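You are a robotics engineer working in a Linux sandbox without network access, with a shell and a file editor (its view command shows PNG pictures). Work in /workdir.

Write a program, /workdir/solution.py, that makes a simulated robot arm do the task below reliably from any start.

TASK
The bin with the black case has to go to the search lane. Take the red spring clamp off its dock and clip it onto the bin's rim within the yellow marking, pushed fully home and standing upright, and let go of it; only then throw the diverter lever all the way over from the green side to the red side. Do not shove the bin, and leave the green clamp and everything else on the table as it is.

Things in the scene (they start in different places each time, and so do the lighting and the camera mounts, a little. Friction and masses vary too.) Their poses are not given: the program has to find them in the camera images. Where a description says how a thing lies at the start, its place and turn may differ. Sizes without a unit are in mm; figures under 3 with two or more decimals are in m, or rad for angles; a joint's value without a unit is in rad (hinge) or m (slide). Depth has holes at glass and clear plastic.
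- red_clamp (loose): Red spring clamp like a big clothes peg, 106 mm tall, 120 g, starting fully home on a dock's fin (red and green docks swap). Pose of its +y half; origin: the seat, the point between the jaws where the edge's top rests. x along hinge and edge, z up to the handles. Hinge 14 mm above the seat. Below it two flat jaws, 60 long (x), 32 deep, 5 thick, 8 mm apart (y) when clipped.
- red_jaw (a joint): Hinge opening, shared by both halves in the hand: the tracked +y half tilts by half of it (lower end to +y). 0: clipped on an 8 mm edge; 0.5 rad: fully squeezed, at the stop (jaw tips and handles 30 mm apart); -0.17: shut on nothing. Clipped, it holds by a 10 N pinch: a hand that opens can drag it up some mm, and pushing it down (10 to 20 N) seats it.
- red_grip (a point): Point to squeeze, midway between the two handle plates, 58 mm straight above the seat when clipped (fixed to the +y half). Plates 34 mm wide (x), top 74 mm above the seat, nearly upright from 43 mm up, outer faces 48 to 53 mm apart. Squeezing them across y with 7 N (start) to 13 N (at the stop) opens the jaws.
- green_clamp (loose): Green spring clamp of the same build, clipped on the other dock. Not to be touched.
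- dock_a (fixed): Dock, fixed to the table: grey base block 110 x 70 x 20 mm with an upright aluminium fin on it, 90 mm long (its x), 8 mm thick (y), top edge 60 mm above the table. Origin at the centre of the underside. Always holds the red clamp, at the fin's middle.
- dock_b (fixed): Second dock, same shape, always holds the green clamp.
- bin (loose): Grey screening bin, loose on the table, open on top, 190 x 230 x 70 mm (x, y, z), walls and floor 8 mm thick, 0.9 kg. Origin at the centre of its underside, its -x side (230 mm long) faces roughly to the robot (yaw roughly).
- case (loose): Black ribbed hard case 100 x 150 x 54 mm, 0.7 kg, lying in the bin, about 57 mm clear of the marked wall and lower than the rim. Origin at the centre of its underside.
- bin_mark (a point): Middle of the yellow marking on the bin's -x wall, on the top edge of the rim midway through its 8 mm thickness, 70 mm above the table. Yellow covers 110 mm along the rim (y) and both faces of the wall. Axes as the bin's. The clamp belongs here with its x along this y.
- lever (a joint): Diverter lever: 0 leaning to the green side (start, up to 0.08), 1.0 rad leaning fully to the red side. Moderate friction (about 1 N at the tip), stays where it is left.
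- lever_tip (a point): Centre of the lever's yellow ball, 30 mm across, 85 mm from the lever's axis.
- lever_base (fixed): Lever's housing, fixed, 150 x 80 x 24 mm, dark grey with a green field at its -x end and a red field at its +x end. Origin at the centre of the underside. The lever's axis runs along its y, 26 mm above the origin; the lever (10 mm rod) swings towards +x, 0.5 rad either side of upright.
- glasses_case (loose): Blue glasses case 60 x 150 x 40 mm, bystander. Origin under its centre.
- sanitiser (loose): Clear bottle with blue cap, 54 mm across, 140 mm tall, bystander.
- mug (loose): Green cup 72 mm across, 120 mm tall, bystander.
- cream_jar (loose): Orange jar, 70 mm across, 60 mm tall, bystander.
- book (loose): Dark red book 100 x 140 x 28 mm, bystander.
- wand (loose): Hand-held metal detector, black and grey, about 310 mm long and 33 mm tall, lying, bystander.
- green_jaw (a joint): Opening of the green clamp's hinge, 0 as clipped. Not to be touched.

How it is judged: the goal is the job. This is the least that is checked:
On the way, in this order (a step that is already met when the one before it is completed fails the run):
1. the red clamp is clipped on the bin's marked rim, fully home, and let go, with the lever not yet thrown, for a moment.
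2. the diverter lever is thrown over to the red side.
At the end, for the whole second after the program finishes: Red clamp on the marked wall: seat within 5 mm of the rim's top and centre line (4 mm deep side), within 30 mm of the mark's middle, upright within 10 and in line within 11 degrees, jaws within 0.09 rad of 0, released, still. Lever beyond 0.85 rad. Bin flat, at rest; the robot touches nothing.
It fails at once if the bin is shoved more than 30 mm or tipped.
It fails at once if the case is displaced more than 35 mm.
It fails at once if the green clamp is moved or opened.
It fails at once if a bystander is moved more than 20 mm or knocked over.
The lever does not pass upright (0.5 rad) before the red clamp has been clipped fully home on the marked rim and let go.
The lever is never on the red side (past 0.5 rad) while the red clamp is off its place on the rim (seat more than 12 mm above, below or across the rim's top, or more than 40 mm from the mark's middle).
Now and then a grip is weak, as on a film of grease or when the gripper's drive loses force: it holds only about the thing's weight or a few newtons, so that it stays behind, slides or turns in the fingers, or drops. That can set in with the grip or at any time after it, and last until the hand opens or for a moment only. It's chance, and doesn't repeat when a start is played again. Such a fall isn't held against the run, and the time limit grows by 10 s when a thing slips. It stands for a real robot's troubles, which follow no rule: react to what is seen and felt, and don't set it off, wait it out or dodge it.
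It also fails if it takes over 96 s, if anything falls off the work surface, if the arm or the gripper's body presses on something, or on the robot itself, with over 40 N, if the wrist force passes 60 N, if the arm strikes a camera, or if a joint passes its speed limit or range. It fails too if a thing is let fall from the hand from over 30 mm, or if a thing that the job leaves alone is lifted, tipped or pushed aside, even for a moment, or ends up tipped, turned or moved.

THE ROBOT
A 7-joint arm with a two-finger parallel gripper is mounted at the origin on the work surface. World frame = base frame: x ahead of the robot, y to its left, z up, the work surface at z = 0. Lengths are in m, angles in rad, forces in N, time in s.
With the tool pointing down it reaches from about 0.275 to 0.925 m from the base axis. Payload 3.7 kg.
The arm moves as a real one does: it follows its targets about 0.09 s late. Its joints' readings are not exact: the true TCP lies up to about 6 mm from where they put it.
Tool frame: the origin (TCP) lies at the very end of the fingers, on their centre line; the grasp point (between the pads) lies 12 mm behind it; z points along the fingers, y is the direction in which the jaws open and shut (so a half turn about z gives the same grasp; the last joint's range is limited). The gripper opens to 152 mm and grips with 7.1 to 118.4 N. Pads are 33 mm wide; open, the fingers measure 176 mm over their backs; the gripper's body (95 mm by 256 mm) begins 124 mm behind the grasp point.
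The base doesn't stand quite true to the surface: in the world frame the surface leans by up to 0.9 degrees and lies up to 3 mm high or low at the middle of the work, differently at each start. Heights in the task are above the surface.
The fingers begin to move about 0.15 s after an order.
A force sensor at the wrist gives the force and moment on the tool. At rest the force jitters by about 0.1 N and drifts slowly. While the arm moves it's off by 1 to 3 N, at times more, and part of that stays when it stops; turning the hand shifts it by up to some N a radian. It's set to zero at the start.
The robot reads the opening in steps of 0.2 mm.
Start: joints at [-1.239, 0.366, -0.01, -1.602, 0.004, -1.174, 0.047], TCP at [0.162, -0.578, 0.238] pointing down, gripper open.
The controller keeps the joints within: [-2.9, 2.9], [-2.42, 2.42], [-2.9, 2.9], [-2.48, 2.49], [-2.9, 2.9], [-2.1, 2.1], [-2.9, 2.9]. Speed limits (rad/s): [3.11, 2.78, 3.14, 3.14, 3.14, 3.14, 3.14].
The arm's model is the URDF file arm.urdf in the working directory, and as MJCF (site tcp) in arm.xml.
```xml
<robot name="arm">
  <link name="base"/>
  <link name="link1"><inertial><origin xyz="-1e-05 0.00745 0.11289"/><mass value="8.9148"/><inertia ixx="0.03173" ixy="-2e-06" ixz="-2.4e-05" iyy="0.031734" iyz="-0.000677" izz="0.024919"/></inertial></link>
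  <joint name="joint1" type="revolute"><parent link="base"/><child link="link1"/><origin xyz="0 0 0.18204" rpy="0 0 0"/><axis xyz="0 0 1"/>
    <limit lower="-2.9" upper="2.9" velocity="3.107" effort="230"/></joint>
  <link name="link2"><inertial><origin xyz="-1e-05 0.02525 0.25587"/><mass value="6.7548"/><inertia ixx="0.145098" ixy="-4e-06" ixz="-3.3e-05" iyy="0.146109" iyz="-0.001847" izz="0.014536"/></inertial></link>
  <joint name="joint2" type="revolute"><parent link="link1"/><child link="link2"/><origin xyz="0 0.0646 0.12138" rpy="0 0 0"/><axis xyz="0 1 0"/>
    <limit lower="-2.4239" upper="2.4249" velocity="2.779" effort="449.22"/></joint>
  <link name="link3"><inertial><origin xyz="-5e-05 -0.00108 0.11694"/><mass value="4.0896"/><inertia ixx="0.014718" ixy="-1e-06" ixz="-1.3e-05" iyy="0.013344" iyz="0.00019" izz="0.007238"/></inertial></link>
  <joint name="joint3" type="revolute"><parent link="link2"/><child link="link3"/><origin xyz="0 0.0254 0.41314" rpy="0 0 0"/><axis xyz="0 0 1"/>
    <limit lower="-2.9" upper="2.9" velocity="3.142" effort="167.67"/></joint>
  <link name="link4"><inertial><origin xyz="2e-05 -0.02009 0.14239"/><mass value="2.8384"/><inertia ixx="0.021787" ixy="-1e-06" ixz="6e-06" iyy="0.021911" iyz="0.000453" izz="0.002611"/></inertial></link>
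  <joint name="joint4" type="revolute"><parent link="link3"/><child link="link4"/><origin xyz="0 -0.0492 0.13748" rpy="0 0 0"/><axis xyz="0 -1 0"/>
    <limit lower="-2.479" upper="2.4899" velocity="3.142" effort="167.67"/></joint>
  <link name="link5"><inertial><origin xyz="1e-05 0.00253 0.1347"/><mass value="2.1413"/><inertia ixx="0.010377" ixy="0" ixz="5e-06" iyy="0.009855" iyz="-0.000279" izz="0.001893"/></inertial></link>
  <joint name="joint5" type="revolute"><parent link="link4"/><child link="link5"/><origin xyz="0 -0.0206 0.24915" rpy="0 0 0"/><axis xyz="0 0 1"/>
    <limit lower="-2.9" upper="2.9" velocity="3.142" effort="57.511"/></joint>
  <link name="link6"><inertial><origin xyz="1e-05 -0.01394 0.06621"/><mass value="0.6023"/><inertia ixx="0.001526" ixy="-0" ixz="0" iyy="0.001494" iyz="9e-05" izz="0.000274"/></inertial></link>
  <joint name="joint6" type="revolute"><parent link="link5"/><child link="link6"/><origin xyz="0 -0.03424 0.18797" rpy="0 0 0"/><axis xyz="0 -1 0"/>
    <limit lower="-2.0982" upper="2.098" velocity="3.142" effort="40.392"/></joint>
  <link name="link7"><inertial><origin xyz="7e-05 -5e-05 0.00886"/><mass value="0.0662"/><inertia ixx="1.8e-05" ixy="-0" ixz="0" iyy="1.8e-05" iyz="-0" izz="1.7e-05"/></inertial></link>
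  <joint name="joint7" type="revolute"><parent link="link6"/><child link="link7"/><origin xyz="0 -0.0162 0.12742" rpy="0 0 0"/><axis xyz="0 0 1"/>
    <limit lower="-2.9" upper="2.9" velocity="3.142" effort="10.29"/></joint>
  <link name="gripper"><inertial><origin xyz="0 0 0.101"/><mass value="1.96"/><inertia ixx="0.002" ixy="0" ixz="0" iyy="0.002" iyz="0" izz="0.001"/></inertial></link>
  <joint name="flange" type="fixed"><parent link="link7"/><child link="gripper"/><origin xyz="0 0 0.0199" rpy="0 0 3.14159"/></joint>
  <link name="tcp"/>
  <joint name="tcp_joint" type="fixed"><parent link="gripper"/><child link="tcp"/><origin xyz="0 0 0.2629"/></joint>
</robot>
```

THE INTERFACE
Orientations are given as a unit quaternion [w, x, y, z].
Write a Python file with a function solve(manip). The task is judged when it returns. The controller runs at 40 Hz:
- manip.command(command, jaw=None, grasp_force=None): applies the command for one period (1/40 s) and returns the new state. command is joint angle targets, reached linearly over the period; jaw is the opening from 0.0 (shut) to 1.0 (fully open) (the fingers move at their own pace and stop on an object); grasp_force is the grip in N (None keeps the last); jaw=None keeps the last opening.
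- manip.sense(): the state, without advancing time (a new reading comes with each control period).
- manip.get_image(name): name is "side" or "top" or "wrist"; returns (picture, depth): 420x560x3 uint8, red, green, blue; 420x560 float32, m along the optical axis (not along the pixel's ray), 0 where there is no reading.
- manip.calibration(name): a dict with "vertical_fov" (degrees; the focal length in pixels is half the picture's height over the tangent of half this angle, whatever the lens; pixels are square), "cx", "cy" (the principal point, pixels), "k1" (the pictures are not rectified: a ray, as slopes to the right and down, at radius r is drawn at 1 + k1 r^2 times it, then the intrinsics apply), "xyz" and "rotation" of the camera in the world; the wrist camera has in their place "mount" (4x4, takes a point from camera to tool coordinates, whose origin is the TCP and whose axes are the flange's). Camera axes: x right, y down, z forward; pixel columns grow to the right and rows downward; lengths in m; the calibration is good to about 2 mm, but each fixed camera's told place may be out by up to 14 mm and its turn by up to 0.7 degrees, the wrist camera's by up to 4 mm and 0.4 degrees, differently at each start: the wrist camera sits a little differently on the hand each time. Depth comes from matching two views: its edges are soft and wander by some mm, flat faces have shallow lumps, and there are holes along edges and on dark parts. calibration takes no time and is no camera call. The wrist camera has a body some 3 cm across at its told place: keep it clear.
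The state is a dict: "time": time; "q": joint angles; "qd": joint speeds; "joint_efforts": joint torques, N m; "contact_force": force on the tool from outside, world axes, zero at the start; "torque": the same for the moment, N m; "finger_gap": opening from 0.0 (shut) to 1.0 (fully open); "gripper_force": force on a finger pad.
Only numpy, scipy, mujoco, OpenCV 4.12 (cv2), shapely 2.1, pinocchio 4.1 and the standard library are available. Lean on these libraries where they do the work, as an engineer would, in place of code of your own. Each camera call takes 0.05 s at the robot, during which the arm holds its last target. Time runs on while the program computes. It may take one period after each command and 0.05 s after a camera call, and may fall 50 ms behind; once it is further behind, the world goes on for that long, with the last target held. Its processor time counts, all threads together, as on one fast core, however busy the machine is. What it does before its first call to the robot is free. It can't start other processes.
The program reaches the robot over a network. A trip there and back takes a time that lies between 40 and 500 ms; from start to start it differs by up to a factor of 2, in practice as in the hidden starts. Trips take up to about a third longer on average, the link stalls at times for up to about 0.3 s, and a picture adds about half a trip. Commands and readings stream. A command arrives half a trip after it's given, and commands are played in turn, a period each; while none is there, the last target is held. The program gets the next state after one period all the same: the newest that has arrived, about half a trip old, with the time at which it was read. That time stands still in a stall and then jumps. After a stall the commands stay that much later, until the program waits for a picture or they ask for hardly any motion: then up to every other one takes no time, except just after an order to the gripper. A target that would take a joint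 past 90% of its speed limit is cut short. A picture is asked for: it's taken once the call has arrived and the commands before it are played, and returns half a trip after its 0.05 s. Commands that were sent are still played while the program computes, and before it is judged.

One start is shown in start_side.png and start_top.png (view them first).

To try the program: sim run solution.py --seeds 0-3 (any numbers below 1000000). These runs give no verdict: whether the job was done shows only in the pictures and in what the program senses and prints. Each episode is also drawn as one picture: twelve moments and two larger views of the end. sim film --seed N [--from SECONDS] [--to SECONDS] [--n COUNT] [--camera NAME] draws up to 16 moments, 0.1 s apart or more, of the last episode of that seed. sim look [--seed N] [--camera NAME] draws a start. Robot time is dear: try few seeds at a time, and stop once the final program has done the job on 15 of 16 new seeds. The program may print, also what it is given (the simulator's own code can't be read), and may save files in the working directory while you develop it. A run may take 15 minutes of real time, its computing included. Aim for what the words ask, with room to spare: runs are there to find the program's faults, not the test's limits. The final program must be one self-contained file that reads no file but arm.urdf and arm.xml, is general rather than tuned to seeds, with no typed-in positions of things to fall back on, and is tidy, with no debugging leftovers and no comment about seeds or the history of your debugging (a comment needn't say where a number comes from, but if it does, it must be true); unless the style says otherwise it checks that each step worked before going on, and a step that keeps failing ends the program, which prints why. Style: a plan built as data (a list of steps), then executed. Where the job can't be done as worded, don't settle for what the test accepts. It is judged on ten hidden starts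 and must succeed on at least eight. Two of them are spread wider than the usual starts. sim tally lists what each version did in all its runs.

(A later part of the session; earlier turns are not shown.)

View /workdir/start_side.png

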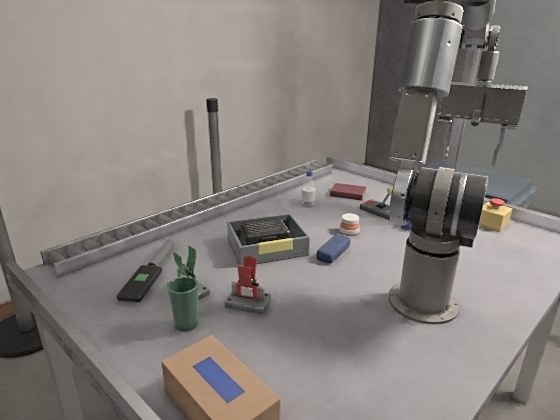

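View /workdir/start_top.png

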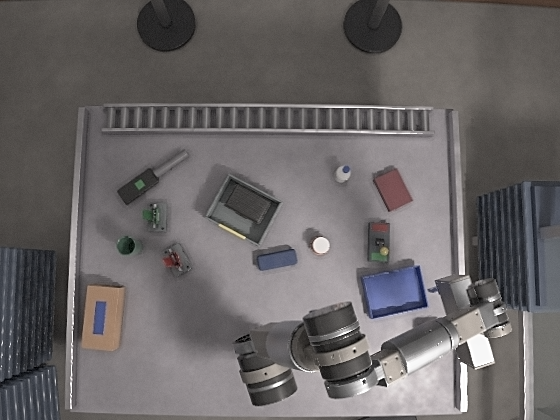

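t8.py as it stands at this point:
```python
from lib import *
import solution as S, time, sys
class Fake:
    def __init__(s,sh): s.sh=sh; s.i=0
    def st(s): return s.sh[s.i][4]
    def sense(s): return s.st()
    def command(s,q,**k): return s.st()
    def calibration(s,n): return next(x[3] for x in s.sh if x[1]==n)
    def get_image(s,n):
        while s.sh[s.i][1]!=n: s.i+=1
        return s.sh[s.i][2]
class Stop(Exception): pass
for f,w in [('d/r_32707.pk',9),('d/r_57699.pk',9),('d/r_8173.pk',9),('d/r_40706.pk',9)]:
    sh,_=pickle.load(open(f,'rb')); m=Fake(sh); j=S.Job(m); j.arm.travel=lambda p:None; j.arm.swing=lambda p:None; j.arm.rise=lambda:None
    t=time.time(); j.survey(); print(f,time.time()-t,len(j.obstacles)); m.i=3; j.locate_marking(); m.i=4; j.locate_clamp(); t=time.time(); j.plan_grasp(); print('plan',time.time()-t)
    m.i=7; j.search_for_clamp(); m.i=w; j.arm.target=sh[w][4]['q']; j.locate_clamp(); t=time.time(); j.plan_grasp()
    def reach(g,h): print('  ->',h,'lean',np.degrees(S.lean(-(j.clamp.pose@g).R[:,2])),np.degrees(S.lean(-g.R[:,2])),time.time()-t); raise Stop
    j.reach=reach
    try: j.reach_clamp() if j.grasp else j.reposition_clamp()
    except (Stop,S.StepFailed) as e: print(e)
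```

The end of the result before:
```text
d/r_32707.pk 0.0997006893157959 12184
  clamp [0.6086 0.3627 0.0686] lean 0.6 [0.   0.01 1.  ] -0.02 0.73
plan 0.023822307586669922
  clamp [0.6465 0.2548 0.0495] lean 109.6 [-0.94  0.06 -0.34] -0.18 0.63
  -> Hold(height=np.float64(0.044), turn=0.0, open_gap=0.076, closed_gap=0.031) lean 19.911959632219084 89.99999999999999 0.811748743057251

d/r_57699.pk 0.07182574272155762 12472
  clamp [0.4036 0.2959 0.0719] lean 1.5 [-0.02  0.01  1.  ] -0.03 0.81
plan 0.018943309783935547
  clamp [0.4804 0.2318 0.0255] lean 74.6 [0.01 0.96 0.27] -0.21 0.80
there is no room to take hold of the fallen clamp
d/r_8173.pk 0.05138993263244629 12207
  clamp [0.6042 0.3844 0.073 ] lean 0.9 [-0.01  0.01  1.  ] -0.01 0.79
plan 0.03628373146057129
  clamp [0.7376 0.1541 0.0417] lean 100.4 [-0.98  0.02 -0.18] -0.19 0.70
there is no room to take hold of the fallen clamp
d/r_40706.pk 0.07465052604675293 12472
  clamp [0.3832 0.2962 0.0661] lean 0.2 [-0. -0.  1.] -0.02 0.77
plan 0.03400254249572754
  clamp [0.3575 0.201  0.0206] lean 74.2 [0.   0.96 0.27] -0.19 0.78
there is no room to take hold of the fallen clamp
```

```bash
cd /workdir; cat > t9.py <<'E'
src=open('t8.py').read()
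src=src.replace("    j.reach=reach\n","""    j.reach=reach
    v=j.close_up; mid=j.clamp.pose.to_world(S.MIDDLE); nb=v.obstacles(mid,.003,.17); nb=nb[np.linalg.norm(nb - j.clamp.pose.to_world(S.HINGE), axis=1) > 0.027]
    L=j.clamp.pose.to_local(nb); rp=v.points[j.new_red(v)]
    ims.append(scat(np.vstack([rp,nb[np.argsort(nb[:,2])]]),[(255,0,0)]*len(rp)+[(0,int(min(255,max(0,z*2000))),200) for z in np.sort(nb[:,2])],0,1,mid,.12))
    for h in ([S.HANDLE_EDGES] if j.lies_on_a_handle() else [S.JAWS,S.HANDLES]):
      for a in range(-130,131,10):
        tool=j.off_table(j.clamp.pose@S.grasp_pose(h,np.radians(a)),h)
        if S.lean(-tool.R[:,2])>.8: continue
        l=tool.to_local(nb); l[:,1]=abs(l[:,1])-h.open_gap/2
        print(h.open_gap,a,round(np.degrees(S.lean(-tool.R[:,2]))),round(S.clearance(S.FINGER_BOXES,l)*1000,1),[(bool(j.hand_fits(w)),round(j.arm.effort(w),1)) for w in S.either_way(tool)])
""")
ims=[]
exec(src); cv2.imwrite('m.png',np.hstack(ims))
E
python t9.py | grep -v -e misfit -e rim: | sed 's/np.float64//g'
```

View /workdir/m.png

```text
d/r_32707.pk 0.08029627799987793 12184
  clamp [0.6086 0.3627 0.0686] lean 0.6 [0.   0.01 1.  ] -0.02 0.73
plan 0.02191948890686035
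  clamp [0.6465 0.2548 0.0495] lean 109.6 [-0.94  0.06 -0.34] -0.18 0.63
0.04 -130 21 0.0 [(True, (1.4)), (True, (4.5))]
0.04 -120 11 0.0 [(True, (1.2)), (True, (4.3))]
0.04 -110 3 2.4 [(True, (0.9)), (True, (4.6))]
0.04 -100 10 0.0 [(True, (1.0)), (True, inf)]
0.04 -90 20 0.0 [(True, (1.2)), (True, inf)]
0.04 -80 30 0.0 [(True, (2.9)), (True, inf)]
0.04 -70 40 0.0 [(True, inf), (True, inf)]
0.076 -130 21 0.0 [(True, (1.4)), (True, (4.9))]
0.076 -120 11 0.0 [(True, (1.1)), (True, (4.6))]
0.076 -110 3 0.0 [(True, (0.9)), (True, (4.9))]
0.076 -100 10 1.8 [(True, (1.0)), (True, inf)]
0.076 -90 20 3.0 [(True, (1.7)), (True, inf)]
0.076 -80 30 3.1 [(True, inf), (True, inf)]
0.076 -70 40 3.1 [(True, inf), (True, inf)]
  -> Hold(height=(0.044), turn=0.0, open_gap=0.076, closed_gap=0.031) lean 19.911959632219084 89.99999999999999 0.9594604969024658

d/r_57699.pk 0.08064556121826172 12472
  clamp [0.4036 0.2959 0.0719] lean 1.5 [-0.02  0.01  1.  ] -0.03 0.81
plan 0.019590377807617188
  clamp [0.4804 0.2318 0.0255] lean 74.6 [0.01 0.96 0.27] -0.21 0.80
0.052 30 45 2.4 [(True, inf), (True, inf)]
0.052 40 35 2.4 [(True, inf), (True, (2.3))]
0.052 50 25 2.5 [(True, inf), (True, (1.3))]
0.052 60 15 3.4 [(True, inf), (True, (1.1))]
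0.052 70 5 0.8 [(True, inf), (True, (0.9))]
0.052 80 5 0.0 [(True, inf), (True, (1.0))]
0.052 90 15 0.0 [(True, inf), (True, (1.2))]
0.052 100 25 0.0 [(True, inf), (True, (2.2))]
0.052 110 35 0.0 [(True, inf), (True, (4.0))]
0.052 120 45 0.0 [(True, inf), (True, inf)]
there is no room to take hold of the fallen clamp
d/r_8173.pk 0.06888008117675781 12207
  clamp [0.6042 0.3844 0.073 ] lean 0.9 [-0.01  0.01  1.  ] -0.01 0.79
plan 0.05075526237487793
  clamp [0.7376 0.1541 0.0417] lean 100.4 [-0.98  0.02 -0.18] -0.19 0.70
0.04 -130 30 0.0 [(True, (2.0)), (True, (4.5))]
0.04 -120 20 0.0 [(True, (1.4)), (True, (3.9))]
0.04 -110 10 0.0 [(True, (1.2)), (True, (3.7))]
0.04 -100 1 0.0 [(True, (0.9)), (True, (3.7))]
0.04 -90 10 0.0 [(True, (1.1)), (True, (4.5))]
0.04 -80 20 0.0 [(True, (2.2)), (True, (5.1))]
0.04 -70 30 0.0 [(True, inf), (True, inf)]
0.04 -60 40 0.0 [(True, inf), (True, inf)]
0.076 -130 30 0.0 [(True, (1.9)), (True, (4.8))]
0.076 -120 20 0.0 [(True, (1.4)), (True, (4.3))]
0.076 -110 10 0.0 [(True, (1.2)), (True, (4.0))]
0.076 -100 1 0.0 [(True, (0.9)), (True, (4.0))]
0.076 -90 10 0.0 [(True, (1.1)), (True, (4.8))]
0.076 -80 20 0.0 [(True, inf), (True, inf)]
0.076 -70 30 0.0 [(True, inf), (True, inf)]
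0.076 -60 40 0.0 [(True, inf), (True, inf)]
there is no room to take hold of the fallen clamp
d/r_40706.pk 0.07238960266113281 12472
  clamp [0.3832 0.2962 0.0661] lean 0.2 [-0. -0.  1.] -0.02 0.77
plan 0.03675270080566406
  clamp [0.3575 0.201  0.0206] lean 74.2 [0.   0.96 0.27] -0.19 0.78
0.052 30 44 0.0 [(True, inf), (True, (2.4))]
0.052 40 34 0.0 [(True, inf), (True, (1.3))]
0.052 50 24 0.1 [(True, inf), (True, (1.2))]
0.052 60 14 0.7 [(True, inf), (True, (1.1))]
0.052 70 4 1.2 [(True, inf), (True, (1.1))]
0.052 80 6 1.4 [(True, (5.4)), (True, (2.6))]
0.052 90 16 2.6 [(True, inf), (True, inf)]
0.052 100 26 0.3 [(True, inf), (True, inf)]
0.052 110 36 0.0 [(False, inf), (False, inf)]
0.052 120 46 0.0 [(False, inf), (False, inf)]
there is no room to take hold of the fallen clamp
```

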